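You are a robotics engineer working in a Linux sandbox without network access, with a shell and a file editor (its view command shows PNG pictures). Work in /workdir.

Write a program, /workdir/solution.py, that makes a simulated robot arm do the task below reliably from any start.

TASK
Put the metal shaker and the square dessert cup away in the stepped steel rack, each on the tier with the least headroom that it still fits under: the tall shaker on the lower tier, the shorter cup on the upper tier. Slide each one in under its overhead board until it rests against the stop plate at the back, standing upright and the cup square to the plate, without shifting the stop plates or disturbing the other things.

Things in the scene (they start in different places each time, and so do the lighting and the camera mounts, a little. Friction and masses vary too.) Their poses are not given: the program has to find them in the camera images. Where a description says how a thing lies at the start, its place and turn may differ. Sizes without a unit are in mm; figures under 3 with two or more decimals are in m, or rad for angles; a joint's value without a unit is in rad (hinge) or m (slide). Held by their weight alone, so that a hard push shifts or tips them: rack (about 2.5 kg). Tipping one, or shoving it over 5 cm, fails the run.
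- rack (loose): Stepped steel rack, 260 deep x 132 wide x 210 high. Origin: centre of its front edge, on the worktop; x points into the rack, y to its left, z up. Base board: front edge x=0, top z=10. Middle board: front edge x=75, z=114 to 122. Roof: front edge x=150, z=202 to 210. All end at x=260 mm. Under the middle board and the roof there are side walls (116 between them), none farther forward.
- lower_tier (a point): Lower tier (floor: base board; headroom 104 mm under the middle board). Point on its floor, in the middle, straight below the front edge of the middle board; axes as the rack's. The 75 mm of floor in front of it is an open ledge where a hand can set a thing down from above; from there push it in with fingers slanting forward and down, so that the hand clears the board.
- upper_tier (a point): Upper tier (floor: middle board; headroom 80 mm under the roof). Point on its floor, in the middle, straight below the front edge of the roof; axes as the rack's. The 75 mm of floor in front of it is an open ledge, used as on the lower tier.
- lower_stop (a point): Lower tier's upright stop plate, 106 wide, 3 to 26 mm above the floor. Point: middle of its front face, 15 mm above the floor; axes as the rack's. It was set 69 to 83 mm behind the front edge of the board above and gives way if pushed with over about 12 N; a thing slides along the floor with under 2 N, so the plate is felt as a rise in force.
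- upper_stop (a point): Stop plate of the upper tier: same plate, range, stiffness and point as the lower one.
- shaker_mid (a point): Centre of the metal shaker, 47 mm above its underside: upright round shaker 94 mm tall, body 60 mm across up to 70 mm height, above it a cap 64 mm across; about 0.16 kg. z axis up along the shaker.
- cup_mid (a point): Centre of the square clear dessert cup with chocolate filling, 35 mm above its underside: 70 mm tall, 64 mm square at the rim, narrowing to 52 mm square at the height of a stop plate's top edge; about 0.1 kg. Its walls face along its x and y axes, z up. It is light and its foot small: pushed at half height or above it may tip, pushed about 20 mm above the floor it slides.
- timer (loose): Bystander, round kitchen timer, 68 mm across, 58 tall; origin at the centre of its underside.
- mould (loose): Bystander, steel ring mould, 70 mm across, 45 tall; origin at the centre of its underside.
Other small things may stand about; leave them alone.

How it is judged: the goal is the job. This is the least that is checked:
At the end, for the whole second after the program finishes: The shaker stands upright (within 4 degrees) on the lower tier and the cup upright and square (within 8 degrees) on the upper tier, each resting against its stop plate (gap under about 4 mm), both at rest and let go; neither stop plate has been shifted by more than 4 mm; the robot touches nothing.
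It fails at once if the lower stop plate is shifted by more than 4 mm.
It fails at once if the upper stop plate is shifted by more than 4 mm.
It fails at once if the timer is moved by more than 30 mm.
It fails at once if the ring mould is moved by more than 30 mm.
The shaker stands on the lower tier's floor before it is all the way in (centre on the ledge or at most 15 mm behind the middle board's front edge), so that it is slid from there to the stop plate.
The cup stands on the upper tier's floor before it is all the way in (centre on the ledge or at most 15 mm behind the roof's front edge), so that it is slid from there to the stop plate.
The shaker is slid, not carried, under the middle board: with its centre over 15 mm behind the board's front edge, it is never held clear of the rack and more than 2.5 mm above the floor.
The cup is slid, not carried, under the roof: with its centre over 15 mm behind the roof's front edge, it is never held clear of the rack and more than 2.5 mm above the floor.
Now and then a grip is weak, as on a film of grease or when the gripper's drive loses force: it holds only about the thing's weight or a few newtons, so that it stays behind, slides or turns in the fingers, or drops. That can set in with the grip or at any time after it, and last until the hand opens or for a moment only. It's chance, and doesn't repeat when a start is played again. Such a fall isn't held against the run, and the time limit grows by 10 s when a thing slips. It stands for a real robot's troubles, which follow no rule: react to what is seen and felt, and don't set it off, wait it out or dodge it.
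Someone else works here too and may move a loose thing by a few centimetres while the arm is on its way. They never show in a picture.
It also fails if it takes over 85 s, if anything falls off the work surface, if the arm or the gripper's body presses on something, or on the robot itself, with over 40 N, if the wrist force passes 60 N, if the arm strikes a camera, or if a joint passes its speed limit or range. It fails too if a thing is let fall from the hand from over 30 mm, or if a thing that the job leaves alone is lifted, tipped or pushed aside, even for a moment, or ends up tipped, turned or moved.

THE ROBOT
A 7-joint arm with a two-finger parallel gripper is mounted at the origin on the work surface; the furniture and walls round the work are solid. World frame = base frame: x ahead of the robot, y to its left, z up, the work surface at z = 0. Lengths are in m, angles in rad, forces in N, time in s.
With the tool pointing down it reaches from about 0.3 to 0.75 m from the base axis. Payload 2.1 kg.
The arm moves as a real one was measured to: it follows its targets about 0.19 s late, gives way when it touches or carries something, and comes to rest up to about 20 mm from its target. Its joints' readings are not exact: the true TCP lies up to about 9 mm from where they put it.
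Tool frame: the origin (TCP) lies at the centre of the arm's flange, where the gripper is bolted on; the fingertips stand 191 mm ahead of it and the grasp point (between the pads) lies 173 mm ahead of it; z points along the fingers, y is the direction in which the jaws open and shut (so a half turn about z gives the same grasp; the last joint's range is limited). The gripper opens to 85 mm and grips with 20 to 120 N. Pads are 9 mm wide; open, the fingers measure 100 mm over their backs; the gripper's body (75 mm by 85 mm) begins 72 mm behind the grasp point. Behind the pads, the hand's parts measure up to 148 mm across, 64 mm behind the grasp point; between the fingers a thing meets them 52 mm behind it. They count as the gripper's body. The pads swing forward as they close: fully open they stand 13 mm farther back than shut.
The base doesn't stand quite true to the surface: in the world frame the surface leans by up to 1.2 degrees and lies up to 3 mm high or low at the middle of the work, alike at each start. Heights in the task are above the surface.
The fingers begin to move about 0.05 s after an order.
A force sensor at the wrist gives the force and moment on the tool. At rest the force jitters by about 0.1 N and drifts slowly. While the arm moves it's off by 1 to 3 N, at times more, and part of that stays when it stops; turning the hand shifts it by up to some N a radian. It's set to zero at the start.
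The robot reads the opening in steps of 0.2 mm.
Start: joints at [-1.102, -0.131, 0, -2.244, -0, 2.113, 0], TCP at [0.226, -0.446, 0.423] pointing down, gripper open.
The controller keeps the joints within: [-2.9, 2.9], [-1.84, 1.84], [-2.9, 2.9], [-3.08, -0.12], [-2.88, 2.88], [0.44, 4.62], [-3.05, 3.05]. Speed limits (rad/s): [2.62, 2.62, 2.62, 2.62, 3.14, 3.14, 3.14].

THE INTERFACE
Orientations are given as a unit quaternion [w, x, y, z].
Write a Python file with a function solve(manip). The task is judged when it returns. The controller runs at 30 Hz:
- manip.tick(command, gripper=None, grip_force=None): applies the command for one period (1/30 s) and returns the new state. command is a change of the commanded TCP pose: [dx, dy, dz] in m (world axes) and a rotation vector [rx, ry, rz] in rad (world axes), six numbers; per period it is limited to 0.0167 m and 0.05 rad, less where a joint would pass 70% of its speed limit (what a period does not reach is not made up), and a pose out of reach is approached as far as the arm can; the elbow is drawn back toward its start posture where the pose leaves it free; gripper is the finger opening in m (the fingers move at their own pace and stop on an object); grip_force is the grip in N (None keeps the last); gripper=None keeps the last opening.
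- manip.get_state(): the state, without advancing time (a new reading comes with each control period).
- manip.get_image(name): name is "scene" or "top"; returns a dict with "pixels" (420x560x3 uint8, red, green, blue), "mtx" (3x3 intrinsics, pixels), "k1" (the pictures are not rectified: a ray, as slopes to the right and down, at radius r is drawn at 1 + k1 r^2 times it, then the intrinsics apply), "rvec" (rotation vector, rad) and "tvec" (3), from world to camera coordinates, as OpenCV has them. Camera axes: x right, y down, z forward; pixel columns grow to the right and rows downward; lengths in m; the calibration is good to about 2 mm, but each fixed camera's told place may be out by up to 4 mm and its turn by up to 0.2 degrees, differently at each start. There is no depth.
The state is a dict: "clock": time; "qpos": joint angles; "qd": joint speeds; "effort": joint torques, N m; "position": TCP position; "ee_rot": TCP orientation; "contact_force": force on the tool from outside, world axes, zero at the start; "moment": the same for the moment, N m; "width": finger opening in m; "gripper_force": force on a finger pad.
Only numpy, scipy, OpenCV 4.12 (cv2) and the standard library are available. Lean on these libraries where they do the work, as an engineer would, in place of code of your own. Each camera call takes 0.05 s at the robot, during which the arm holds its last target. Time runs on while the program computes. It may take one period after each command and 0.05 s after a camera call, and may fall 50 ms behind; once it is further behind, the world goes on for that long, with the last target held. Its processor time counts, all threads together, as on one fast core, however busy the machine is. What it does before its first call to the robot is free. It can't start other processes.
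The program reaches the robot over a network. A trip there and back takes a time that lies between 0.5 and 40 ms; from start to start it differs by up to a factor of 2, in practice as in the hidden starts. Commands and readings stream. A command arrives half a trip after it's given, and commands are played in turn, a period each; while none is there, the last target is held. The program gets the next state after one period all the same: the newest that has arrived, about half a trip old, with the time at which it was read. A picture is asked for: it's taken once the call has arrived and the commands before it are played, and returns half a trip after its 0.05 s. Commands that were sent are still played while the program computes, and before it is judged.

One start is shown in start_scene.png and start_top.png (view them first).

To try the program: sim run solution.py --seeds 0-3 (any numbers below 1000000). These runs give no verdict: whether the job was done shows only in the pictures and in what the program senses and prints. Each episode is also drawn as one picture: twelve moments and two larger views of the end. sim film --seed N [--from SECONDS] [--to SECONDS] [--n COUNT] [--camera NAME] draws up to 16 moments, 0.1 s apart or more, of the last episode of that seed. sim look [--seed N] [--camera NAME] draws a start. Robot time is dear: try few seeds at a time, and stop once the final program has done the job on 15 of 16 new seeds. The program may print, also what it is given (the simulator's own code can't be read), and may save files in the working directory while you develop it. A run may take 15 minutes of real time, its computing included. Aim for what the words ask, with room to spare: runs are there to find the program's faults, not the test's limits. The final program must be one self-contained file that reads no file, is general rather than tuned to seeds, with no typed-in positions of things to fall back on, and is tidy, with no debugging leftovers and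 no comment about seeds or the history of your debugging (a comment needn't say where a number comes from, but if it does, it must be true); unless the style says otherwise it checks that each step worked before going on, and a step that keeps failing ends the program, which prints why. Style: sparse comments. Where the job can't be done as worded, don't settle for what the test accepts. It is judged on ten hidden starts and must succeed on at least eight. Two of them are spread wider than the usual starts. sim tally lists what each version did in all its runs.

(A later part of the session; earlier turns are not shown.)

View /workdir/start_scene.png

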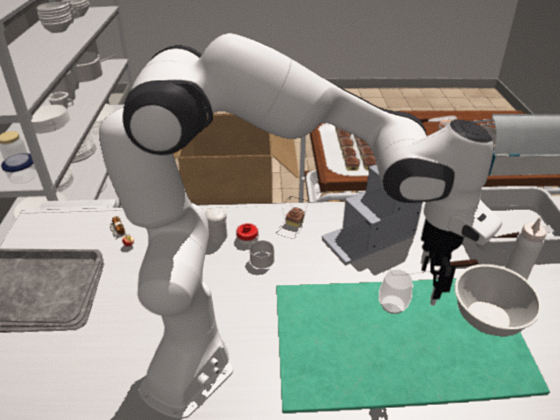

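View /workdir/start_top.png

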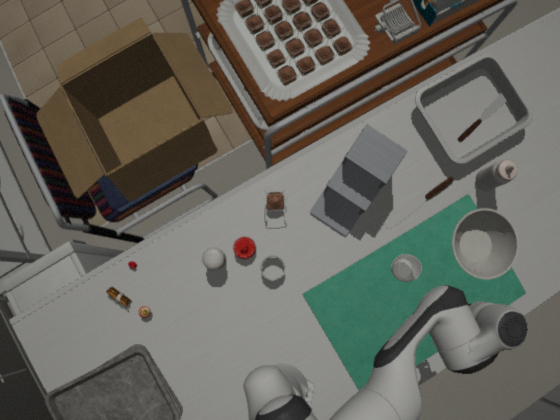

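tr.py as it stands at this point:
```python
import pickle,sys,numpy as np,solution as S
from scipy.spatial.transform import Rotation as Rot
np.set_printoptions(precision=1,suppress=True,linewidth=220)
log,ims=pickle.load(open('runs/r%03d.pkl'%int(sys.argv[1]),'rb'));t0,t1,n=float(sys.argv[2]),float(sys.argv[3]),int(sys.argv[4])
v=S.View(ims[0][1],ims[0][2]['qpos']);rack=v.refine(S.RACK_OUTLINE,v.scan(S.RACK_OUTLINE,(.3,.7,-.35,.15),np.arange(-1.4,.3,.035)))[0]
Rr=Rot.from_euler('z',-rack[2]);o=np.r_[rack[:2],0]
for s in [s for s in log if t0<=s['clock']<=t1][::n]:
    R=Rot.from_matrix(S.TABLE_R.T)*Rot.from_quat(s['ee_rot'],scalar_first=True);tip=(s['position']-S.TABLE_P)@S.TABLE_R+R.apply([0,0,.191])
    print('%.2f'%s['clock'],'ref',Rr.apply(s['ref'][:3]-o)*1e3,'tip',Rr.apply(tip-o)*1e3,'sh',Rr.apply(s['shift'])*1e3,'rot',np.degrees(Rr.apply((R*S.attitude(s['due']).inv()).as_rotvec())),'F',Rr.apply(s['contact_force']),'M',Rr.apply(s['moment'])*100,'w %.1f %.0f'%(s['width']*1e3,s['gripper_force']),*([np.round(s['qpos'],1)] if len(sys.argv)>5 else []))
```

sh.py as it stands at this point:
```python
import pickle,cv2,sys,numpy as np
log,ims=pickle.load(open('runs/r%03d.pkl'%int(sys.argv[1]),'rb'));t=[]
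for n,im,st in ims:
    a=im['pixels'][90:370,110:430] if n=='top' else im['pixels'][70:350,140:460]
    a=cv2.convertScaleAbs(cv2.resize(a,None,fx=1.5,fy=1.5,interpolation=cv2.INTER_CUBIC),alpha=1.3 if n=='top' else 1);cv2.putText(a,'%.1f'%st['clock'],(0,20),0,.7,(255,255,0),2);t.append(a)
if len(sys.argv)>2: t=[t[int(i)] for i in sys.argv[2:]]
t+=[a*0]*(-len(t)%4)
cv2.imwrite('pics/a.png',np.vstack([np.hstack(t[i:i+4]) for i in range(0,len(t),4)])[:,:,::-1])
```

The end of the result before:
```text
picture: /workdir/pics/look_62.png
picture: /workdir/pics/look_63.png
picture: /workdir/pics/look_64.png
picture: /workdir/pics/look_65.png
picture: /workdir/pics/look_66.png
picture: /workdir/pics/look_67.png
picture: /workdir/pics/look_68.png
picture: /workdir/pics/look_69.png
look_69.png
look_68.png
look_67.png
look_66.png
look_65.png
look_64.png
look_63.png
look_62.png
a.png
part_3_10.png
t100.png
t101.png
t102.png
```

```bash
cd /workdir && cat > cmp.py <<'E'
import cv2,numpy as np,pickle
T=[]
L={s:cv2.imread('pics/look_%d.png'%(62+i)) for i,s in enumerate((2,6,7,8,9,10,11,12))}
print(L[2].shape)
for k in range(5,13):
    log,ims=pickle.load(open('runs/r%03d.pkl'%k,'rb')); b=ims[-1][1]['pixels'][:,:,::-1]
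    def rs(a): return cv2.resize(a,(560,420),interpolation=cv2.INTER_AREA)
    s=min(L,key=lambda s:np.median(np.abs(rs(L[s]).astype(int)-b))+np.abs(rs(L[s])[:100].astype(int)-b[:100]).mean()); a=rs(L[s]); print(k,s)
    a=a.astype(float).mean(2); b=b.astype(float).mean(2)
    d=np.dstack([b,b,a])[150:330,200:500]; T.append(cv2.resize(np.clip(d*1.2,0,255).astype(np.uint8),None,fx=2.2,fy=2.2,interpolation=cv2.INTER_CUBIC)); cv2.putText(T[-1],'r%d s%d'%(k,s),(0,20),0,.7,(0,255,255),2)
T+=[T[0]*0]
cv2.imwrite('pics/a.png',np.vstack([np.hstack(T[i:i+3]) for i in range(0,9,3)]))
E
python3 cmp.py
```

View /workdir/pics/a.png

```text
(420, 560, 3)
5 7
6 6
7 8
8 2
9 11
10 9
11 12
12 10
```

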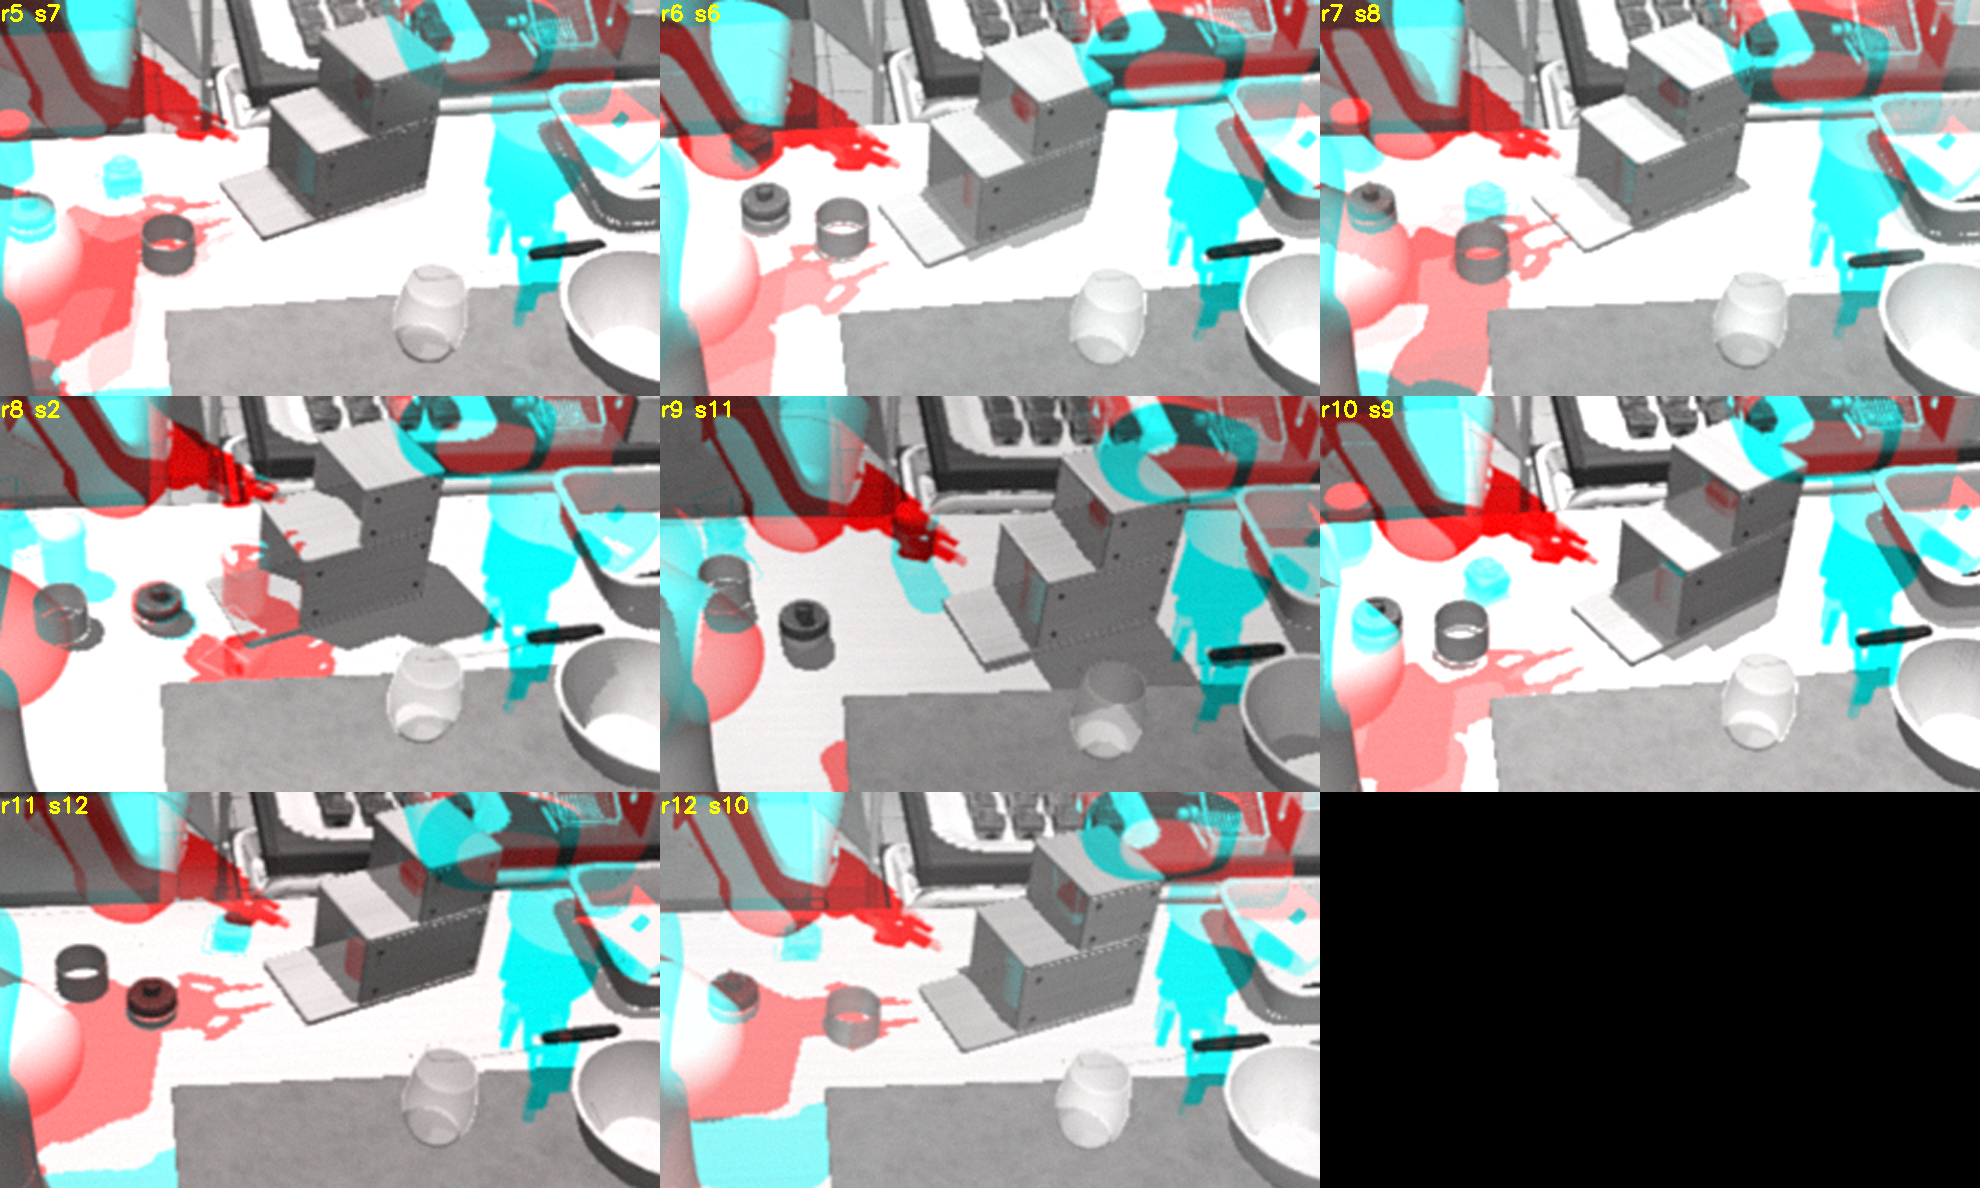

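```bash
cd /workdir && cat > gr.py <<'E'
import pickle,sys,numpy as np
for k in map(int,sys.argv[1:]):
    log,ims=pickle.load(open('runs/r%03d.pkl'%k,'rb'));out=[];last=None
    for s in log:
        if s['g']==0:
            if last is None: out.append('\n   grip:')
            cur=(s['width']*1e3,s['gripper_force'])
            if last is None or abs(cur[0]-last[0])>.3 or abs(cur[1]-last[1])>4:
                out.append('%.2f:%.1f/%.0f'%(s['clock'],*cur)); last=cur
        elif last is not None: out.append('open %.2f'%s['clock']); last=None
    print('run',k,' '.join(out))
E
python3 gr.py 0 1 2 3 4 5 6 7 8 9 10 11 12; python3 tr.py 8 23.3 24.8 1; python3 tr.py 12 7.6 9.8 2
```

```bash
cd /workdir && python3 - <<'E'
import cv2,numpy as np
a=cv2.imread('pics/part_2_2.png');b=cv2.imread('pics/part_3_10.png')
cv2.imwrite('pics/b.png',cv2.resize(np.vstack([a,b]),None,fx=1.6,fy=1.6,interpolation=cv2.INTER_CUBIC))
E
```

View /workdir/pics/b.png

```text
run 0 
   grip: 8.67:58.4/62 15.03:58.1/66 open 15.09 
   grip: 27.93:60.6/43 open 34.64
run 1 
run 2 
   grip: 6.37:59.8/43 open 11.51 
   grip: 18.32:60.9/43 open 23.93
run 3 
   grip: 6.37:59.2/43 open 11.42 
   grip: 18.32:60.7/43 open 24.34
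run 4 
   grip: 7.48:61.2/43 open 13.53 
   grip: 19.83:60.9/43 19.97:59.2/34 20.00:58.9/54 open 24.86
run 5 
   grip: 7.30:59.5/43 open 13.14 
   grip: 19.70:60.9/43 open 24.34
run 6 
   grip: 7.40:61.0/43 open 13.42 
   grip: 20.27:60.9/43 20.41:60.2/43 20.44:59.6/43 open 25.56
run 7 
   grip: 7.22:60.4/43 open 13.20 
   grip: 19.61:60.9/43 open 24.60
run 8 
   grip: 7.47:61.2/44 open 12.96 
   grip: 20.00:60.7/43 24.34:59.0/46 open 24.38
run 9 
   grip: 6.34:59.0/42 open 11.59 
   grip: 18.61:60.9/43 open 24.27
run 10 
   grip: 8.32:59.0/43 open 14.58 
   grip: 20.89:60.9/43 open 25.74
run 11 
   grip: 7.37:60.9/43 7.53:60.9/39 7.57:61.3/20 7.60:61.6/14 7.97:60.9/44 open 14.30 
   grip: 20.57:61.0/43 open 25.25
run 12 
   grip: 7.97:61.3/44 8.21:61.9/21 8.24:62.2/19 8.64:62.2/13 8.68:62.2/5 8.71:60.2/6 8.74:54.7/1 8.78:47.1/0 8.81:39.3/0 open 8.84 
   grip: 14.93:60.7/44 open 21.50 
   grip: 28.26:60.9/43 28.39:59.0/45 open 33.42
23.30 ref [ 97.2  -2.4 174. ] tip [ 73.1   8.9 173.6] sh [-0.9  0.4  3.5] rot [ 0.2 -0.1 -0.1] F [-0.2 -0.2 -0.9] M [-9.3 -3.2 -0.8] w 60.7 43
23.33 ref [ 98.5  -2.6 174. ] tip [ 77.1   6.1 173.5] sh [-0.9  0.4  3.5] rot [ 0.2 -0.1 -0.1] F [ 0.4  0.5 -0.6] M [-11.   -4.6  -0.5] w 60.7 43
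23.37 ref [ 99.3  -2.6 174. ] tip [ 80.7   3.8 173.4] sh [-0.9  0.4  3.5] rot [ 0.2 -0.1 -0.1] F [ 0.   0.5 -0.2] M [-10.3  -4.6  -1.7] w 60.7 43
23.40 ref [ 99.4  -2.6 174. ] tip [ 84.    1.8 173.3] sh [-0.8  0.5  3.5] rot [ 0.2 -0.1 -0.1] F [-0.3  0.7 -0.8] M [-9.  -3.9 -1.3] w 60.7 43
23.43 ref [ 99.4  -2.6 174. ] tip [ 86.9   0.4 173.2] sh [-0.8  0.5  3.5] rot [ 0.2 -0.1 -0.1] F [ 0.5  0.3 -0.8] M [-8.1 -4.3 -0.6] w 60.7 43
23.47 ref [ 99.4  -2.6 174. ] tip [ 89.5  -0.8 173. ] sh [-0.8  0.6  3.5] rot [ 0.1 -0.1 -0.1] F [ 0.3  0.1 -0.6] M [-6.7 -2.9  0.1] w 60.7 43
23.50 ref [ 99.4  -2.6 174. ] tip [ 91.8  -1.8 172.9] sh [-0.8  0.6  3.5] rot [ 0.1 -0.1 -0.1] F [ 0.4 -0.2 -0.1] M [-9.3 -5.7 -0.1] w 60.7 43
23.53 ref [ 99.4  -2.6 174. ] tip [ 93.7  -2.5 172.7] sh [-0.7  0.7  3.6] rot [-0.  -0.1 -0.2] F [ 0.5  0.5 -1. ] M [-5.9 -4.2 -0.2] w 60.7 43
23.57 ref [ 99.4  -2.6 174. ] tip [ 95.1  -3.  172.5] sh [-0.7  0.7  3.6] rot [-0.1 -0.2 -0.3] F [ 0.5  0.5 -0.6] M [-3.7 -2.5  0.5] w 60.7 43
23.60 ref [ 99.4  -2.6 174. ] tip [ 96.3  -3.4 172.3] sh [-0.6  0.7  3.6] rot [-0.1 -0.2 -0.3] F [ 0.3  0.5 -0.5] M [-3.6 -1.7 -1.2] w 60.7 43
23.63 ref [ 99.4  -2.6 174. ] tip [ 97.3  -3.7 172.2] sh [-0.6  0.8  3.7] rot [-0.2 -0.2 -0.4] F [ 0.1  0.4 -0.8] M [-3.8 -1.5 -1.1] w 60.7 43
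23.67 ref [ 99.4  -2.6 174. ] tip [ 98.1  -3.8 172.1] sh [-0.5  0.8  3.8] rot [-0.2 -0.2 -0.4] F [-0.   0.5 -0.9] M [-3.3 -2.6 -0.3] w 60.7 43
23.70 ref [ 99.4  -2.6 174. ] tip [ 98.6  -3.9 172.1] sh [-0.5  0.9  3.8] rot [-0.2 -0.2 -0.4] F [ 0.   0.6 -0.6] M [-2.2 -1.   0.2] w 60.7 43
23.73 ref [ 99.4  -2.6 174. ] tip [ 99.   -3.9 172.2] sh [-0.4  0.9  3.9] rot [-0.2 -0.2 -0.3] F [ 0.   0.8 -0.6] M [-2.4 -1.8  0.6] w 60.7 43
23.91 ref [ 99.6  -2.3 174. ] tip [ 99.4  -3.1 172.9] sh [-0.4  0.9  4. ] rot [-0.1 -0.1 -0. ] F [-0.3  0.4 -0.5] M [-1.7 -0.  -0.3] w 60.7 43
23.94 ref [ 99.7  -2.1 174. ] tip [ 99.4  -3.1 172.9] sh [-0.4  1.   4. ] rot [-0.1 -0.1 -0. ] F [-0.1  0.1 -0.7] M [-3.   2.1 -0.3] w 60.7 43
23.98 ref [ 99.8  -1.8 174. ] tip [ 99.4  -3.  173. ] sh [-0.4  1.   4. ] rot [-0.1 -0.1  0. ] F [-0.3  0.3 -0.7] M [-2.1  1.5 -1.6] w 60.7 43
24.01 ref [ 99.9  -1.5 174. ] tip [ 99.4  -3.  173. ] sh [-0.4  1.   4.1] rot [-0.1 -0.1  0. ] F [-0.2  0.4 -0.9] M [-2.9  0.9 -0.8] w 60.7 43
24.04 ref [ 99.9  -1.5 174. ] tip [ 99.4  -2.8 173. ] sh [-0.4  1.   4.1] rot [-0.1 -0.1  0. ] F [-0.3  0.2 -0.9] M [-3.4  2.4 -0.2] w 60.7 43
24.07 ref [ 99.9  -1.5 174. ] tip [ 99.4  -2.7 173.1] sh [-0.4  1.   4.1] rot [-0.1 -0.1  0. ] F [-0.1  0.4 -0.8] M [-2.5  1.7 -0.6] w 60.7 43
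24.11 ref [ 99.9  -1.5 174. ] tip [ 99.3  -2.5 173.1] sh [-0.4  1.   4.2] rot [-0.1 -0.1  0.1] F [-0.2  0.8 -0.6] M [-2.8  0.8 -0.3] w 60.7 43
24.14 ref [ 99.9  -1.5 174. ] tip [ 99.4  -2.3 173.2] sh [-0.4  1.   4.2] rot [-0.1 -0.1  0.1] F [-0.1  0.9 -0.4] M [-1.6 -1.  -0. ] w 60.7 43
24.18 ref [ 99.9  -1.5 173.7] tip [ 99.3  -2.2 173.2] sh [-0.4  1.   4.2] rot [-0.1 -0.1  0.1] F [-0.   0.8 -0.8] M [-2.2  0.9 -0. ] w 60.7 43
24.21 ref [ 99.9  -1.5 173. ] tip [ 99.3  -2.2 173.2] sh [-0.4  1.   4.2] rot [-0.1 -0.1  0.1] F [-0.2  0.5 -0.7] M [-2.9  1.6 -0.3] w 60.7 43
24.24 ref [ 99.9  -1.5 172. ] tip [ 99.2  -2.2 173.1] sh [-0.4  1.   4.2] rot [-0.1 -0.1  0.1] F [-0.2  0.6 -0.6] M [-1.6  1.5  0.1] w 60.7 43
24.27 ref [ 99.9  -1.5 170.7] tip [ 99.2  -2.1 173.2] sh [-0.4  1.   4.2] rot [-0.1 -0.1  0.1] F [-0.1  0.5 -0.9] M [-3.5  1.7 -0.1] w 60.7 43
24.31 ref [ 99.9  -1.5 169. ] tip [ 99.2  -2.1 173.1] sh [-0.3  1.1  4.2] rot [-0.1 -0.1  0.1] F [-0.1  0.4 -0.7] M [-2.1  0.2 -0.6] w 60.7 43
24.34 ref [ 99.9  -1.5 167. ] tip [ 99.1  -2.1 172.9] sh [-0.3  1.1  4.2] rot [-0.1 -0.1  0.1] F [-2.9 -2.5 10.7] M [-55.2  57.7  -1.6] w 59.0 46
24.38 ref [ 99.1  -2.1 172.9] tip [ 99.2  -2.1 172.5] sh [-0.3  1.1  4.2] rot [-0.1 -0.   0.1] F [-0.   0.3 -0.6] M [-2.6  1.3 -0.2] w 58.9 45
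24.41 ref [ 99.1  -2.1 172.9] tip [ 99.2  -1.9 172. ] sh [-0.3  1.1  4.2] rot [-0.1 -0.   0. ] F [-0.2  0.1 -0.5] M [-3.   1.6 -0. ] w 58.9 45
24.44 ref [ 99.1  -2.1 172.9] tip [ 99.3  -1.7 171.3] sh [-0.3  1.1  4.2] rot [-0. -0. -0.] F [-0.2  0.2 -0.5] M [-3.3  2.  -0.7] w 59.5 14
24.48 ref [ 99.1  -2.1 172.9] tip [ 99.4  -1.6 170.3] sh [-0.3  1.1  4.3] rot [-0. -0. -0.] F [0.5 0.5 0.4] M [ 4.7 -5.8 -0.4] w 63.7 0
24.51 ref [ 99.1  -2.1 172.9] tip [ 99.2  -1.7 169.7] sh [-0.3  1.   4.4] rot [-0.1  0.1 -0. ] F [-0.3  0.1 -0.9] M [-7.5  6.1  0.6] w 68.7 0
24.54 ref [ 99.1  -2.1 172.9] tip [ 99.2  -1.7 169.7] sh [-0.3  1.   4.5] rot [-0.1  0.1 -0. ] F [-0.7  0.2  0.4] M [-5.8  9.6  0.1] w 73.7 0
24.57 ref [ 99.1  -2.1 172.9] tip [ 99.2  -1.7 169.8] sh [-0.3  1.   4.6] rot [-0.1  0.  -0. ] F [0.  0.4 0.3] M [-1.7  0.2 -0.3] w 78.7 0
24.61 ref [ 99.1  -2.1 172.9] tip [ 99.3  -1.7 170. ] sh [-0.3  1.   4.7] rot [-0.  0. -0.] F [-0.1  0.4  0. ] M [-4.   2.4 -0.3] w 83.5 0
24.64 ref [ 99.1  -2.1 172.9] tip [ 99.4  -1.6 170.2] sh [-0.3  1.   4.8] rot [-0.  0. -0.] F [0.1 0.3 0.1] M [-2.5  0.3  0. ] w 84.9 0
24.68 ref [ 99.1  -2.1 172.9] tip [ 99.5  -1.6 170.6] sh [-0.4  1.   4.9] rot [ 0. -0. -0.] F [ 0.1  0.2 -0.1] M [-1.9  0.7 -0. ] w 85.0 0
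24.71 ref [ 99.1  -2.1 172.9] tip [ 99.5  -1.6 171. ] sh [-0.4  1.   4.9] rot [ 0. -0. -0.] F [-0.1 -0.2 -0.1] M [-2.  -0.1 -0.9] w 85.0 0
24.74 ref [ 99.1  -2.1 173.4] tip [ 99.5  -1.6 171.4] sh [-0.4  0.9  5. ] rot [ 0.1 -0.  -0.1] F [-0.1  0.3 -0.1] M [-2.9  0.5 -1.2] w 85.0 0
24.77 ref [ 99.1  -2.1 174.6] tip [ 99.6  -1.6 171.8] sh [-0.4  0.9  5.1] rot [ 0.1 -0.1 -0.1] F [-0.1  0.6  0. ] M [-2.  -0.3 -1. ] w 85.0 0
7.61 ref [-361.6  321.3   25. ] tip [-361.1  320.8   26. ] sh [-0.2  1.   2.5] rot [-0.  -0.1  0.2] F [ 0.3 -0.8  0.1] M [2.7 2.8 2.7] w 85.0 0
7.67 ref [-361.6  321.3   25. ] tip [-361.2  320.7   25.7] sh [-0.2  1.   2.5] rot [-0.  -0.2  0.2] F [ 0.6 -0.6  0.1] M [3.1 2.1 2.8] w 84.4 0
7.74 ref [-361.6  321.3   25. ] tip [-361.2  320.6   25.5] sh [-0.2  1.   2.4] rot [-0.1 -0.2  0.2] F [ 0.5 -0.7 -0. ] M [1.5 3.1 2.7] w 78.8 0
7.81 ref [-361.6  321.3   25. ] tip [-361.2  320.8   25.6] sh [-0.3  1.1  2.4] rot [-0.  -0.2  0.2] F [ 0.4 -0.3  0.5] M [6.6 1.  2.8] w 72.8 0
7.88 ref [-361.6  321.3   25. ] tip [-361.3  320.8   25.5] sh [-0.3  1.1  2.4] rot [-0.  -0.2  0.1] F [ 0.5 -1.1  0.5] M [2.3 2.5 2.7] w 66.7 0
7.94 ref [-361.6  321.3   25. ] tip [-361.3  321.1   25.9] sh [-0.3  1.2  2.3] rot [ 0.  -0.2  0.1] F [ 0.6 -0.8  1.6] M [1.2 1.7 2.7] w 61.6 44
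8.01 ref [-361.6  321.3   25. ] tip [-361.3  321.2   26.1] sh [-0.3  1.2  2.3] rot [ 0.  -0.2  0. ] F [ 0.5 -0.9  1.5] M [ 3.2 -1.2  3.3] w 61.3 43
8.07 ref [-361.6  321.3   25. ] tip [-361.2  321.2   26. ] sh [-0.3  1.2  2.2] rot [ 0.  -0.2 -0. ] F [ 0.6 -0.5  3.1] M [-3.7  0.5  4. ] w 61.3 43
8.14 ref [-361.6  321.3   25. ] tip [-361.2  321.2   26. ] sh [-0.4  1.2  2.1] rot [ 0.  -0.2 -0.1] F [ 0.3 -0.4  0.7] M [5.8 2.3 3.1] w 61.3 43
8.21 ref [-361.6  321.3   25. ] tip [-361.3  321.1   25.8] sh [-0.4  1.2  2.1] rot [-0.  -0.2 -0.1] F [ 0.3 -0.9  0.5] M [-1.9 -0.2  3.4] w 61.9 21
8.28 ref [-361.6  321.3   25.7] tip [-361.3  321.    25.7] sh [-0.4  1.2  2. ] rot [-0.  -0.2 -0.1] F [ 0.4 -0.3  1. ] M [11.8  0.7  2.7] w 62.2 18
8.34 ref [-361.6  321.3   29.4] tip [-361.3  321.    25.6] sh [-0.4  1.2  2. ] rot [-0.  -0.2 -0.1] F [ 0.5 -0.1  1.9] M [13.2 -0.1  4.2] w 62.2 18
8.41 ref [-361.6  321.3   36.1] tip [-361.3  321.1   25.7] sh [-0.4  1.2  1.9] rot [-0.  -0.2 -0.1] F [ 0.3 -0.6 -0.6] M [6.2 0.1 2.2] w 62.2 18
8.47 ref [-361.6  321.3   45.7] tip [-361.5  320.9   25.9] sh [-0.4  1.2  1.9] rot [-0.1 -0.1 -0.1] F [ 0.5 -0.4 -1.6] M [4.2 0.6 2.1] w 62.2 18
8.54 ref [-361.6  321.3   58.3] tip [-361.8  320.4   26.9] sh [-0.4  1.2  1.9] rot [-0.2 -0.  -0.2] F [ 0.5 -0.7 -2.7] M [4.1 0.6 3.2] w 62.2 18
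8.61 ref [-361.6  321.3   71.7] tip [-362.   319.8   30. ] sh [-0.4  1.3  1.9] rot [-0.3  0.1 -0.2] F [-0.  -1.2 -1.6] M [1.8 3.7 2.8] w 62.2 16
8.68 ref [-361.6  321.3   85. ] tip [-362.1  319.9   36.2] sh [-0.4  1.3  1.9] rot [-0.4  0.2 -0.2] F [-0.5 -1.7 -1.5] M [-10.2  28.5   6.1] w 62.2 5
8.74 ref [-361.6  321.3   97.8] tip [-362.5  321.5   45.9] sh [-0.4  1.3  1.9] rot [-0.4  0.2 -0.2] F [-0.6 -1.3 -1.9] M [ 8.3 13.8  2.6] w 54.7 1
8.81 ref [-361.6  321.3  107.8] tip [-362.3  323.3   58.1] sh [-0.4  1.3  1.9] rot [-0.3  0.2 -0.1] F [ 0.3 -1.  -2.3] M [5.1 2.7 3.2] w 39.3 0
8.88 ref [-362.3  323.3   58.1] tip [-361.8  324.8   71.8] sh [-0.4  1.3  1.7] rot [-0.2  0.1 -0.1] F [-0.5 -0.4 -0.5] M [4.2 2.2 2.8] w 23.3 0
8.94 ref [-362.3  323.3   58.1] tip [-361.2  325.7   85.3] sh [-0.5  1.2  0.5] rot [-0.1  0.  -0.1] F [-0.7 -1.2  0.9] M [-1.4  3.4  3.2] w 21.9 0
9.01 ref [-362.3  323.3   58.1] tip [-360.3  327.6   93.9] sh [-0.6  1.  -1.5] rot [ 0.6 -0.2 -0.1] F [ 0.  -0.2  4.6] M [ 4.5 -0.7  3. ] w 31.9 0
9.07 ref [-362.3  323.3   58.1] tip [-360.5  328.1   91. ] sh [-0.7  0.7 -3.8] rot [ 1.  -0.3 -0.1] F [ 0.5 -0.3  3.4] M [5.2 3.  2.8] w 41.8 0
9.14 ref [-362.3  323.3   58.1] tip [-361.   326.2   78.6] sh [-0.8  0.4 -5.9] rot [ 1.1 -0.4  0.1] F [0.2 0.8 2.2] M [0.  2.1 2.4] w 51.9 0
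9.21 ref [-362.3  323.3   58.1] tip [-362.1  322.7   62.7] sh [-0.9  0.2 -7. ] rot [ 0.7 -0.3  0.2] F [-0.2 -0.9 -0.8] M [-2.7  2.9  2.7] w 61.9 0
9.28 ref [-362.3  323.3   58.1] tip [-363.3  319.7   48.6] sh [-0.9  0.3 -7. ] rot [ 0.2 -0.1  0.2] F [ 0.4 -1.2 -2. ] M [-3.3  3.4  2.7] w 71.9 0
9.34 ref [-362.3  323.3   58.4] tip [-364.1  318.1   39.4] sh [-0.8  0.6 -6.2] rot [-0.2  0.1  0.2] F [ 1.3 -1.4 -1.8] M [7.2 1.3 2.2] w 81.8 0
9.41 ref [-362.3  323.3   60.1] tip [-364.3  318.1   36.1] sh [-0.7  1.  -4.9] rot [-0.5  0.2  0.2] F [ 0.3 -1.1 -1.8] M [2.1 3.3 2.9] w 85.0 0
9.47 ref [-362.3  323.3   63.1] tip [-363.9  319.9   38.3] sh [-0.5  1.3 -3.4] rot [-0.5  0.2  0.2] F [ 1.  -2.  -1.9] M [1.8 2.3 2.9] w 85.0 0
9.54 ref [-362.3  323.3   67.4] tip [-363.2  322.4   43.7] sh [-0.4  1.5 -2.4] rot [-0.4  0.1  0.1] F [-0.3 -0.5 -0.5] M [4.2 1.  2.9] w 85.0 0
9.61 ref [-362.3  323.3   73.1] tip [-362.5  324.9   50.8] sh [-0.4  1.5 -1.9] rot [-0.3  0.   0.1] F [-0.  -0.1 -0.1] M [5.5 0.9 1.9] w 85.0 0
9.68 ref [-362.3  323.3   80.1] tip [-361.9  326.6   58. ] sh [-0.4  1.4 -1.7] rot [-0.1 -0.   0.1] F [ 0.3  0.1 -0.1] M [5.7 0.6 2.6] w 85.0 0
9.74 ref [-362.3  323.3   88.1] tip [-361.5  326.9   64.1] sh [-0.4  1.2 -1.7] rot [ 0.  -0.1 -0. ] F [ 0.9 -0.6  0.4] M [ 4.6 -0.1  2.4] w 85.0 0
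```

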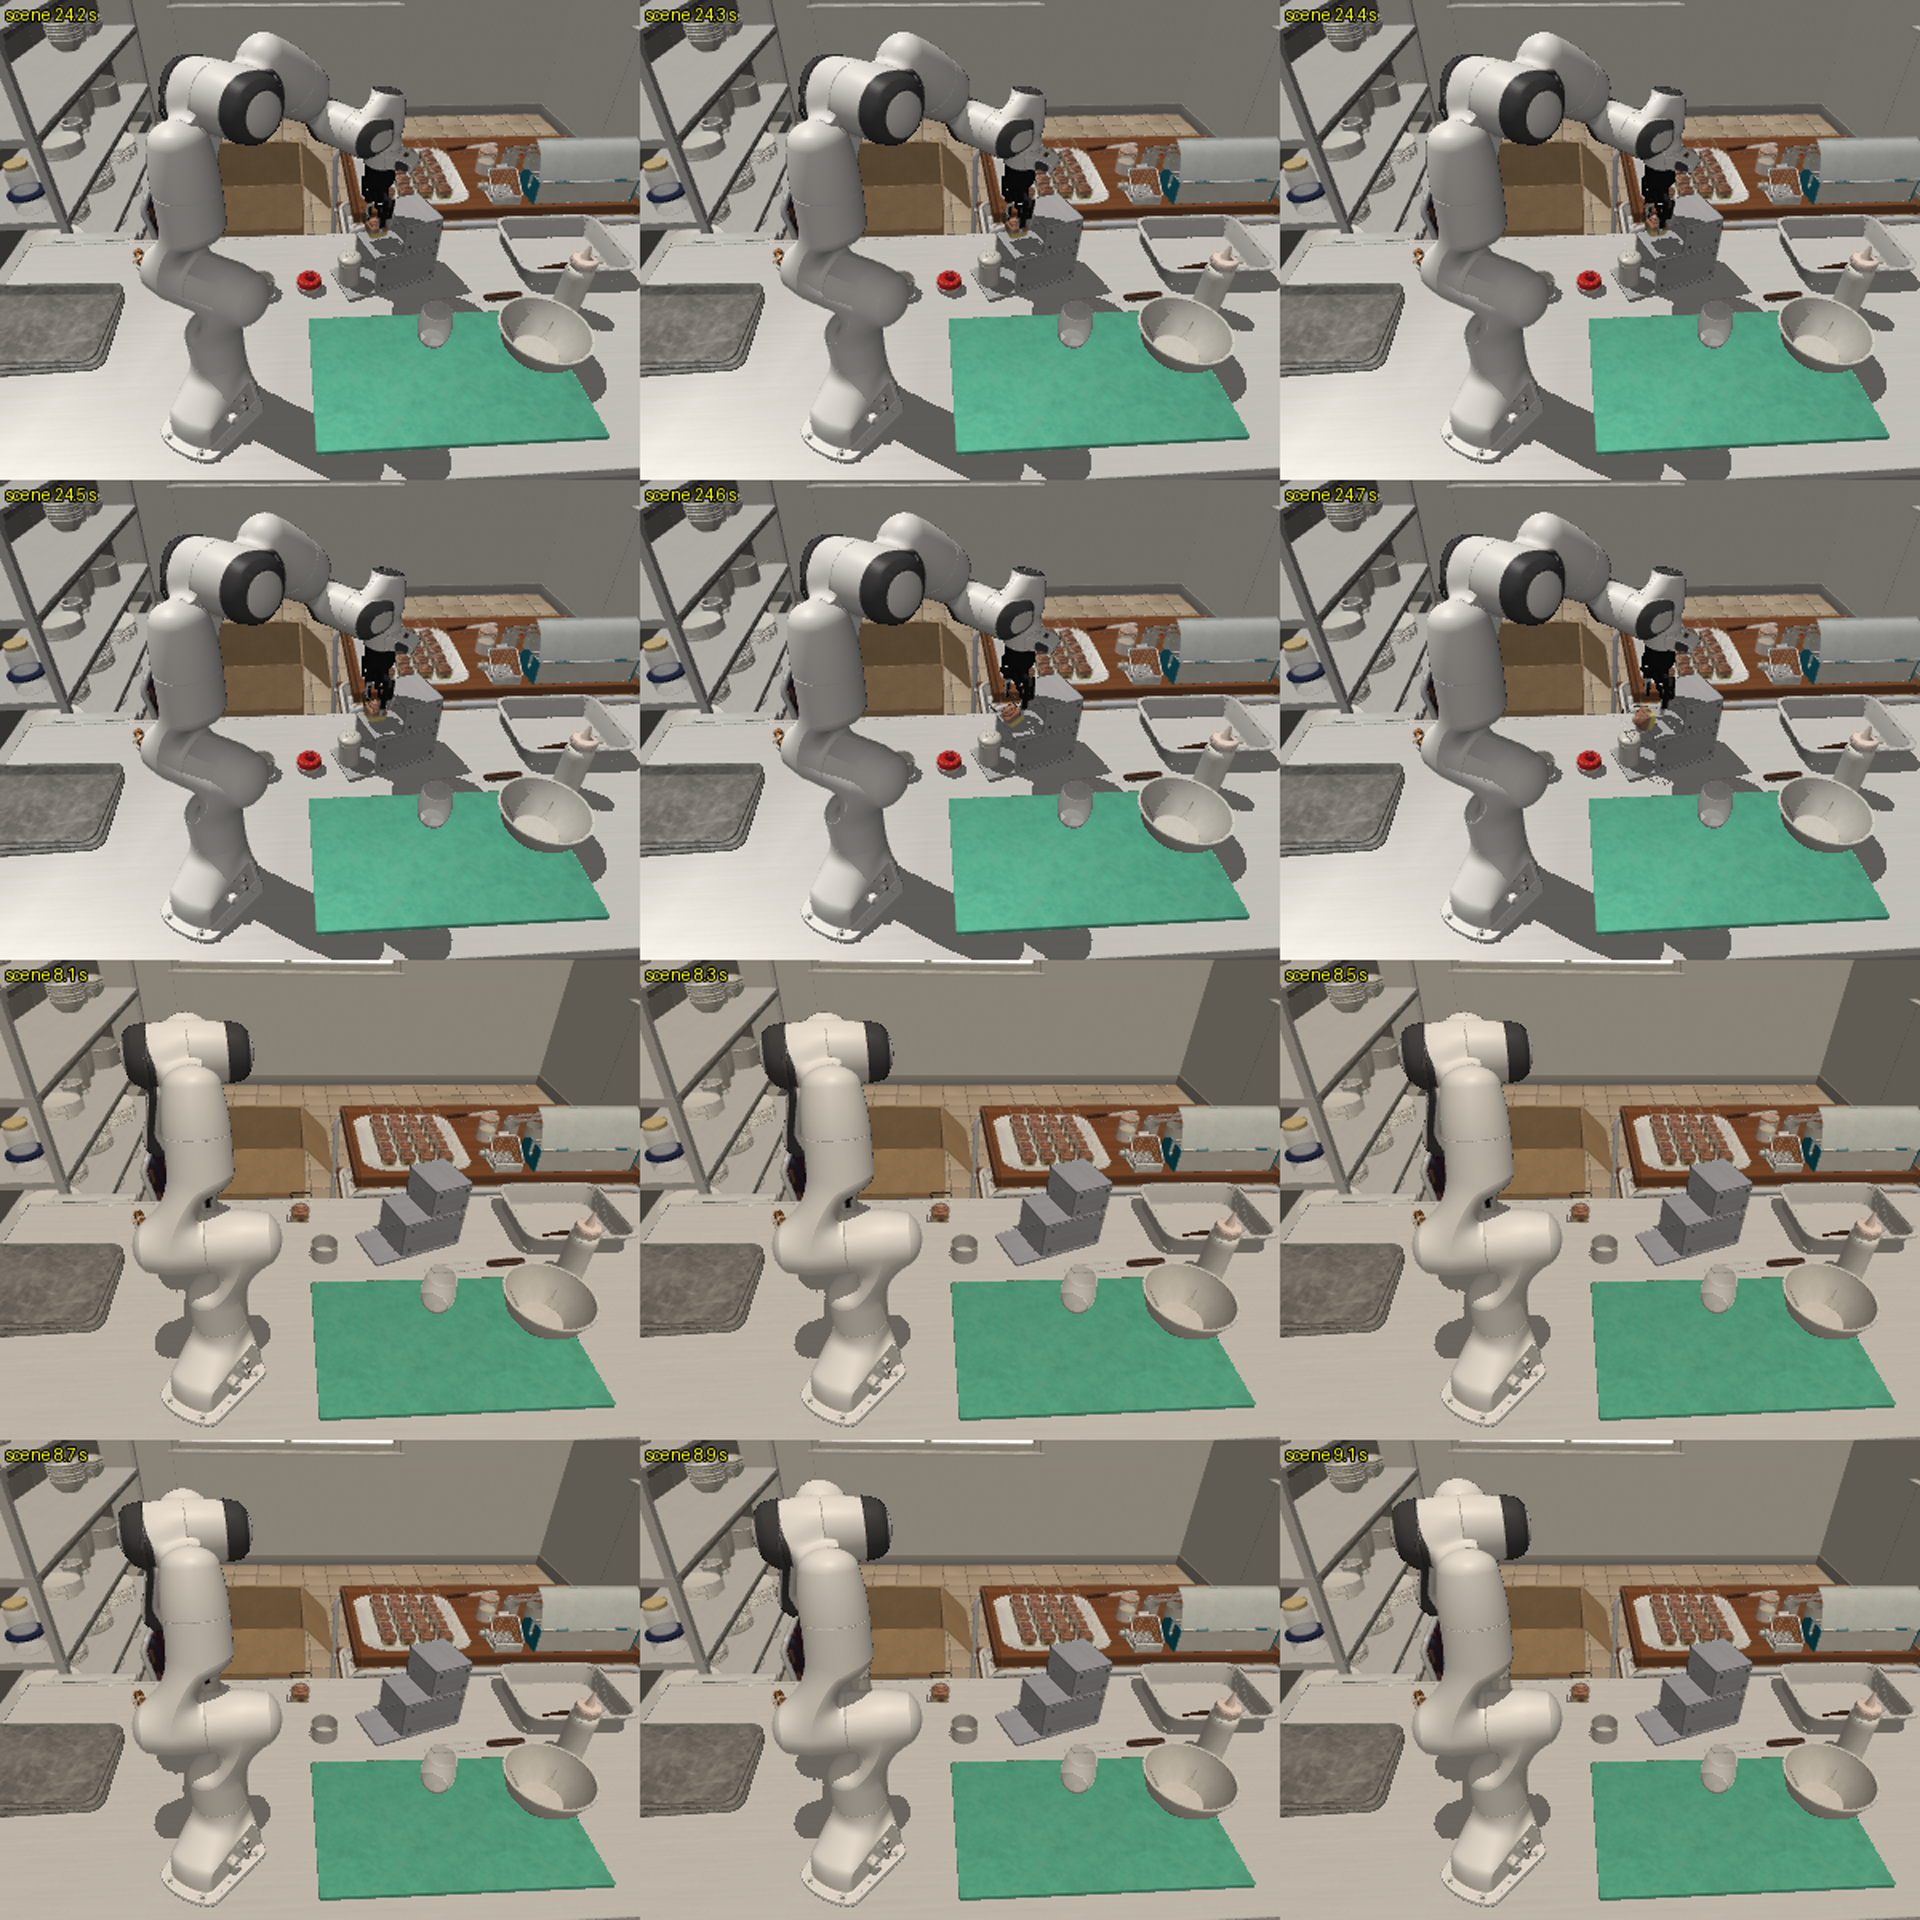

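```bash
cd /workdir && cat > exp2.txt <<'E'

def _run(self):
    global GRIP_FORCE
    GRIP_FORCE = 20
    arm = self.arm
    self.survey()
    for thing, zs in ((SHAKER, (.055, .045, .040, .036, .033, .030, .027, .024, .021, .018, .015)), (CUP, (.048, .040, .033, .027, .022, .017, .013, .009))):
        self.look_at(thing)
        grasp = self.grasp_pose(thing)
        above = raised(grasp, thing.height + .012)
        self.travel(self.aimed(above)); arm.wait(.35); self.measure_offset(); arm.go(self.aimed(above), blend=.1); arm.settle(.003, .8)
        for z in zs:
            hit = arm.feel(self.aimed(raised(grasp, z)), along=DOWN, zero=arm.steady_force(), limit=4, speed=.05)
            arm.settle(.001, .8)
            f0 = arm.steady_force()
            for arm.opening in np.arange(OPEN, .05, -.003):
                arm.wait(DT)
            arm.opening = 0
            out = []
            for _ in range(4):
                arm.wait(.2); out.append('%.1f/%.0f' % (arm.width * 1e3, self.manip.get_state()['gripper_force']))
            print(thing.name, z, hit, round(arm.tip[2], 4), out, (arm.steady_force() - f0).round(1))
            arm.opening = OPEN; arm.wait(.45)
            if hit: break
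        arm.go(raised(arm.target, HOVER), speed=.12)
Job.run = _run
E
cat solution.py exp2.txt wrap.txt > exp2.py; sim run exp2.py --seeds 13
```

```text
seed 13: ran (56.54 s, 0.42 s of it while the program computed)
  peaks (forces smoothed over 0.04 s; joint_speed as a share of its limit): {'wrist_N': 6.04, 'joint_speed': 0.51}; upsets: ['shaker was moved 32 mm at 2.3 s']
  printed:
      0.0 s: rack [ 0.43 -0.09 -0.69], shaker [ 0.609 -0.03 ], cup [ 0.454  0.171 -0.357]
      3.1 s: shaker seen at [ 0.5924 -0.0558  0.    ] from 0.16 0.12 [False, True]
      5.0 s: offset [ 0.0015 -0.0021] 0.62
    shaker 0.055 False 0.0563 ['61.8/23', '61.8/23', '61.8/23', '61.8/23'] [-0.9  0.   5.2]
    shaker 0.045 False 0.0447 ['62.1/22', '62.1/22', '62.1/22', '62.1/22'] [-0.1  0.2  0.7]
    shaker 0.04 False 0.0405 ['62.1/22', '62.1/22', '62.1/22', '62.1/22'] [0.1 0.3 1.5]
    shaker 0.036 False 0.0361 ['62.2/22', '62.2/22', '62.2/22', '62.2/22'] [-0.2  0.2  0.6]
    shaker 0.033 False 0.0333 ['62.2/22', '62.2/22', '62.2/22', '62.2/22'] [-0.1 -0.1  0.9]
    shaker 0.03 False 0.0301 ['62.2/22', '62.2/22', '62.2/22', '62.2/22'] [-0.2  0.   0.5]
    shaker 0.027 False 0.0272 ['62.2/22', '62.2/22', '62.2/22', '62.2/22'] [-0.3  0.2  0.6]
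    shaker 0.024 False 0.0242 ['62.1/22', '62.1/22', '62.1/22', '62.1/22'] [0.  0.3 0.7]
    shaker 0.021 False 0.0212 ['59.6/20', '59.6/20', '59.6/20', '59.6/20'] [-0.4 -0.5  0.6]
    shaker 0.018 False 0.0184 ['59.3/23', '59.3/23', '59.3/23', '59.3/23'] [-0.   0.2  1. ]
    shaker 0.015 False 0.0149 ['59.5/23', '59.5/23', '59.5/23', '59.5/23'] [ 0.1 -0.   0.4]
     33.7 s: cup seen at [ 0.4537  0.1713 -0.3592] from 0.11 0.12 [True, True]
     35.0 s: offset [ 0.0034 -0.0018] 0.57
    cup 0.048 False 0.0492 ['61.5/22', '61.5/22', '61.5/22', '61.5/22'] [-0.3 -0.   1.7]
    cup 0.04 False 0.0404 ['61.8/22', '61.8/22', '61.8/22', '61.8/22'] [-0.6 -0.   1. ]
    cup 0.033 False 0.0332 ['61.9/22', '61.9/22', '61.9/22', '61.9/22'] [ 0.2  0.2 -0.1]
    cup 0.027 False 0.0274 ['61.9/22', '61.9/22', '61.9/22', '61.9/22'] [-0.2  0.1  0.9]
    cup 0.022 False 0.022 ['61.9/22', '61.9/22', '61.9/22', '61.9/22'] [-0.1  0.2 -0.1]
    cup 0.017 False 0.0174 ['61.3/22', '61.3/22', '61.3/22', '61.3/22'] [-0.1  0.3  0.3]
    cup 0.013 False 0.0131 ['60.1/22', '60.1/22', '60.1/22', '60.1/22'] [-0.1 -0.  -0.2]
    cup 0.009 False 0.0092 ['59.5/22', '59.5/22', '59.5/22', '59.5/22'] [ 0.  -0.1  0.5]
    log 13
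seed 13 drawn, picture: /workdir/pics/film_32_13.png
1 run
```

```bash
cd /workdir && cat > aim.py <<'E'
import pickle,sys,numpy as np,solution as S,cv2
from scipy.spatial.transform import Rotation as Rot
np.set_printoptions(precision=1,suppress=True,linewidth=200)
def tip(s):
    R=Rot.from_matrix(S.TABLE_R.T)*Rot.from_quat(s['ee_rot'],scalar_first=True);return (s['position']-S.TABLE_P)@S.TABLE_R+R.apply([0,0,.191]),R
for k in map(int,sys.argv[1:]):
    log,ims=pickle.load(open('runs/r%03d.pkl'%k,'rb'))
    tops=[i for i in ims if i[0]=='top']; V=[(st['clock'],S.View(im,st['qpos'])) for n,im,st in tops]
    rel=[b for a,b in zip(log,log[1:]) if a['g']==0 and b['g']>0 and b['width']>.05]
    for s,name in zip(rel,('shaker','cup')):
        t,R=tip(s); off,sc=[v for c,v in V if c<s['clock']][-1].arm_offset(); out=[]
        for c,v in V:
            if c>s['clock'] and c<s['clock']+(9 if name=='cup' else 7):
                if name=='shaker':
                    p,q=v.shaker(S.around(t,.03),.01)
                    if q<.5: continue
                    p=p[:2]
                else:
                    P=[b for a,b in v.patches() if a=='cup']
                    if not P: continue
                    p=v.slide(P[0][:2],.028,.15)
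                out.append(R.inv().apply(np.r_[p-t[:2]-off,0])[:2]*1e3)
        print(k,name,'off',R.inv().apply(np.r_[off,0])[:2]*1e3,'err',*out)
E
python3 aim.py 2 3 4 5 6 7 8 9 10 11 12
```

```text
2 shaker off [-3.7  2.6] err [-1.4 -1.1] [-1.4 -1. ]
2 cup off [-4.6  2.9] err [ 2.1 -2.4]
3 shaker off [-0.4  1.6] err [-0.  -2.7] [-0.2 -2.9]
3 cup off [-1.6  1.9] err [ 0.1 -4.3]
4 shaker off [3.  3.5] err [-4.9 -2.8]
4 cup off [2.8 2.8] err [-1.6 -2.3]
5 shaker off [1.7 0.5] err [-5.9 -3. ] [-6. -3.]
5 cup off [ 1.  -0.1] err [-0.1 -3.6]
6 shaker off [2.8 1.5] err [-3.6  0.2] [-3.7  0.2]
6 cup off [2.6 1.2] err [-0.8 -1.9]
7 shaker off [0.9 2.5] err [-3.5 -2.3]
7 cup off [0.5 2.4] err [-0.9 -2.8]
8 shaker off [ 3.1 -2. ] err [-3.1 -0. ] [-2.8 -0.1]
8 cup off [ 3.3 -1.5] err
9 shaker off [-2.2  4.9] err [-0.  -0.8] [-0.1 -0.7]
9 cup off [-3.1  4.9] err [ 1.6 -3.9]
10 shaker off [ 3.6 -2.9] err [-1.3 -2.4] [-1.6 -2.5]
10 cup off [ 3.3 -3. ] err [ 1.5 -3.6]
11 shaker off [-1.5  0.5] err [-6.1 -4.3]
11 cup off [-1.6  0.5] err [ 0. -4.]
12 shaker off [0.3 0.5] err [-6.1 -4.2] [-6.7 -4.6]
12 cup off [-0.4  0.2] err [-1.7 -4. ]
```

```bash
cd /workdir && cat > aim2.py <<'E'
import pickle,sys,numpy as np,solution as S,cv2
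from scipy.spatial.transform import Rotation as Rot
from scipy.optimize import least_squares
np.set_printoptions(precision=1,suppress=True,linewidth=200)
def tip(s):
    R=Rot.from_matrix(S.TABLE_R.T)*Rot.from_quat(s['ee_rot'],scalar_first=True);return (s['position']-S.TABLE_P)@S.TABLE_R+R.apply([0,0,.191]),R
D=[]
for k in map(int,sys.argv[1:]):
    log,ims=pickle.load(open('runs/r%03d.pkl'%k,'rb'))
    tops=[i for i in ims if i[0]=='top']; V=[(st['clock'],S.View(im,st['qpos'])) for n,im,st in tops]
    rel=[b for a,b in zip(log,log[1:]) if a['g']==0 and b['g']>0 and b['width']>.05]
    grips=[b for a,b in zip(log,log[1:]) if b['g']==0 and a['g']>0]
    for s,name in zip(rel,('shaker','cup')):
        g=[b for b in grips if b['clock']<s['clock']][-1]; rec=[]
        for st,base,look in ((g,0,[v for c,v in V if c<g['clock']][-2:-1]),(s,.01 if name=='shaker' else .122,[v for c,v in V if s['clock']<c<s['clock']+9])):
            t,R=tip(st); vo=[v for c,v in V if c<st['clock']][-1]; off,sc=vo.arm_offset(); p=None
            for v in look:
                if name=='shaker':
                    q,sc=v.shaker(S.around(t,.03),base)
                    if sc>.5: p=q[:2];z=base+.085;break
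                else:
                    P=[b for a,b in v.patches() if a=='cup']
                    if P: p=v.slide(P[0][:2],.028,.028+base);z=base+.028;break
            if p is None: break
            F=S.frames(vo.q)[5]
            rec.append(dict(e=p-t[:2]-off,R=R,dp=(v.eye[:2]-p)/(v.eye[2]-z),F=F,dc=(v.eye[:2]-F[:2,3])/(v.eye[2]-F[2,3]-.075),t=t))
        if len(rec)==2: D.append((k,name,rec))
print(v.eye*1e3)
def res(x,show=False):
    out=[]
    for k,name,rec in D:
        E=[]
        for r in rec:
            e=r['e']*1e3+r['dp']*x[0 if name=='shaker' else 1]+r['F'][:2,0]*x[2]+r['F'][:2,2]*x[3]-r['dc']*x[4]
            E.append(r['R'].inv().apply(np.r_[e,0])[:2])
        out+=[E[1][0]-E[0][0],E[1][1]]
        if show: print(k,name,np.array(out[-2:]),'pick err',E[0],'at',rec[0]['t'][:2]*1e3,'dyaw',round(np.degrees((rec[0]['R']*rec[1]['R'].inv()).magnitude())))
    return np.r_[out,x*[.1,.1,.3,.3,.1]]
res(np.zeros(5),True)
f=least_squares(res,np.zeros(5));print(f.x,np.sqrt(np.diag(np.linalg.inv(f.jac.T@f.jac)))*1.3);res(f.x,True)
E
python3 aim2.py 2 3 4 5 6 7 8 9 10 11 12
```

```text
[ 357.6   33.4 1578.6]
2 shaker [-1.4 -1.1] pick err [ 0.1 -0.6] at [467.4   4.5] dyaw 0
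2 cup [ 2.8 -2.4] pick err [-0.7 -0.6] at [450.1 234.7] dyaw 37
3 shaker [ 0.2 -2.7] pick err [-0.2 -0.2] at [535.4 -53.6] dyaw 0
3 cup [ 0.7 -4.3] pick err [-0.6  0.2] at [371.1 305.8] dyaw 1
4 shaker [-4.5 -2.8] pick err [-0.4 -1.4] at [459.8 236.4] dyaw 0
4 cup [ 0.  -2.3] pick err [-1.6 -0.1] at [543.6   1.2] dyaw 26
5 shaker [-4.8 -3. ] pick err [-1.  -0.5] at [442.  257.8] dyaw 0
5 cup [-0.5 -3.6] pick err [0.4 0.8] at [480.7 105.8] dyaw 11
6 shaker [-2.2  0.2] pick err [-1.5 -0.3] at [415.9 299.2] dyaw 0
6 cup [-0.4 -1.9] pick err [-0.4  0.1] at [509.7 190.8] dyaw 12
7 shaker [-2.4 -2.3] pick err [-1.  -0.9] at [472.8 259.6] dyaw 0
7 cup [-0.5 -2.8] pick err [-0.4 -1.1] at [445.   28.6] dyaw 49
8 shaker [-3.4 -0. ] pick err [0.3 0.2] at [421.2 147.3] dyaw 15
9 shaker [ 0.4 -0.8] pick err [-0.4 -0.6] at [557.4 -19.9] dyaw 0
9 cup [ 2.5 -3.9] pick err [-0.8 -0.5] at [470.  236.1] dyaw 10
10 shaker [-1.6 -2.4] pick err [0.4 0.5] at [449.  237.1] dyaw 0
10 cup [ 3.1 -3.6] pick err [-1.6 -1. ] at [465.5  33.2] dyaw 1
11 shaker [-5.2 -4.3] pick err [-0.8  0. ] at [361.9 337.3] dyaw 0
11 cup [ 1.9 -4. ] pick err [-1.8 -0.3] at [567.   -4.2] dyaw 32
12 shaker [-5.9 -4.2] pick err [-0.2  1. ] at [424.5 322.7] dyaw 0
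12 cup [-2.2 -4. ] pick err [0.5 0.8] at [506.3  98.4] dyaw 24
[-8.4 10.7  6.6  4.7  3.6] [8.3 8.2 2.  0.9 6.5]
2 shaker [-0.7  2.1] pick err [ 8.7 -1.3] at [467.4   4.5] dyaw 0
2 cup [1.3 0. ] pick err [6.9 0.8] at [450.1 234.7] dyaw 37
3 shaker [0.1 0.9] pick err [9.4 0. ] at [535.4 -53.6] dyaw 0
3 cup [-0.1 -1.3] pick err [ 6. -4.] at [371.1 305.8] dyaw 1
4 shaker [-2.1  0.7] pick err [ 6.4 -6.7] at [459.8 236.4] dyaw 0
4 cup [-0.7  0.5] pick err [ 5.2 -2.7] at [543.6   1.2] dyaw 26
5 shaker [-1.2 -1.7] pick err [ 4.8 -6.7] at [442.  257.8] dyaw 0
5 cup [-1.  -1.8] pick err [ 7.4 -2.1] at [480.7 105.8] dyaw 11
6 shaker [1.6 2. ] pick err [ 3.8 -7.3] at [415.9 299.2] dyaw 0
6 cup [-1.3  0.3] pick err [ 7.1 -0.3] at [509.7 190.8] dyaw 12
7 shaker [-0.3  0.3] pick err [ 6.1 -6.4] at [472.8 259.6] dyaw 0
7 cup [ 1.4 -0.2] pick err [3.9 5. ] at [445.   28.6] dyaw 49
8 shaker [-0.1  1.1] pick err [ 6.2 -5.3] at [421.2 147.3] dyaw 15
9 shaker [0.5 1.9] pick err [ 9.1 -1.8] at [557.4 -19.9] dyaw 0
9 cup [ 1.3 -1.4] pick err [ 6.5 -2.5] at [470.  236.1] dyaw 10
10 shaker [0.4 1.4] pick err [ 7.4 -4.7] at [449.  237.1] dyaw 0
10 cup [ 1.5 -0.4] pick err [ 5.9 -0.4] at [465.5  33.2] dyaw 1
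11 shaker [ 0.6 -2.2] pick err [ 3.  -7.8] at [361.9 337.3] dyaw 0
11 cup [ 2.  -1.8] pick err [ 4.4 -3.9] at [567.   -4.2] dyaw 32
12 shaker [-1.2 -1.6] pick err [ 4.5 -6.5] at [424.5 322.7] dyaw 0
12 cup [-2.2 -1.7] pick err [ 6.7 -3.4] at [506.3  98.4] dyaw 24
```

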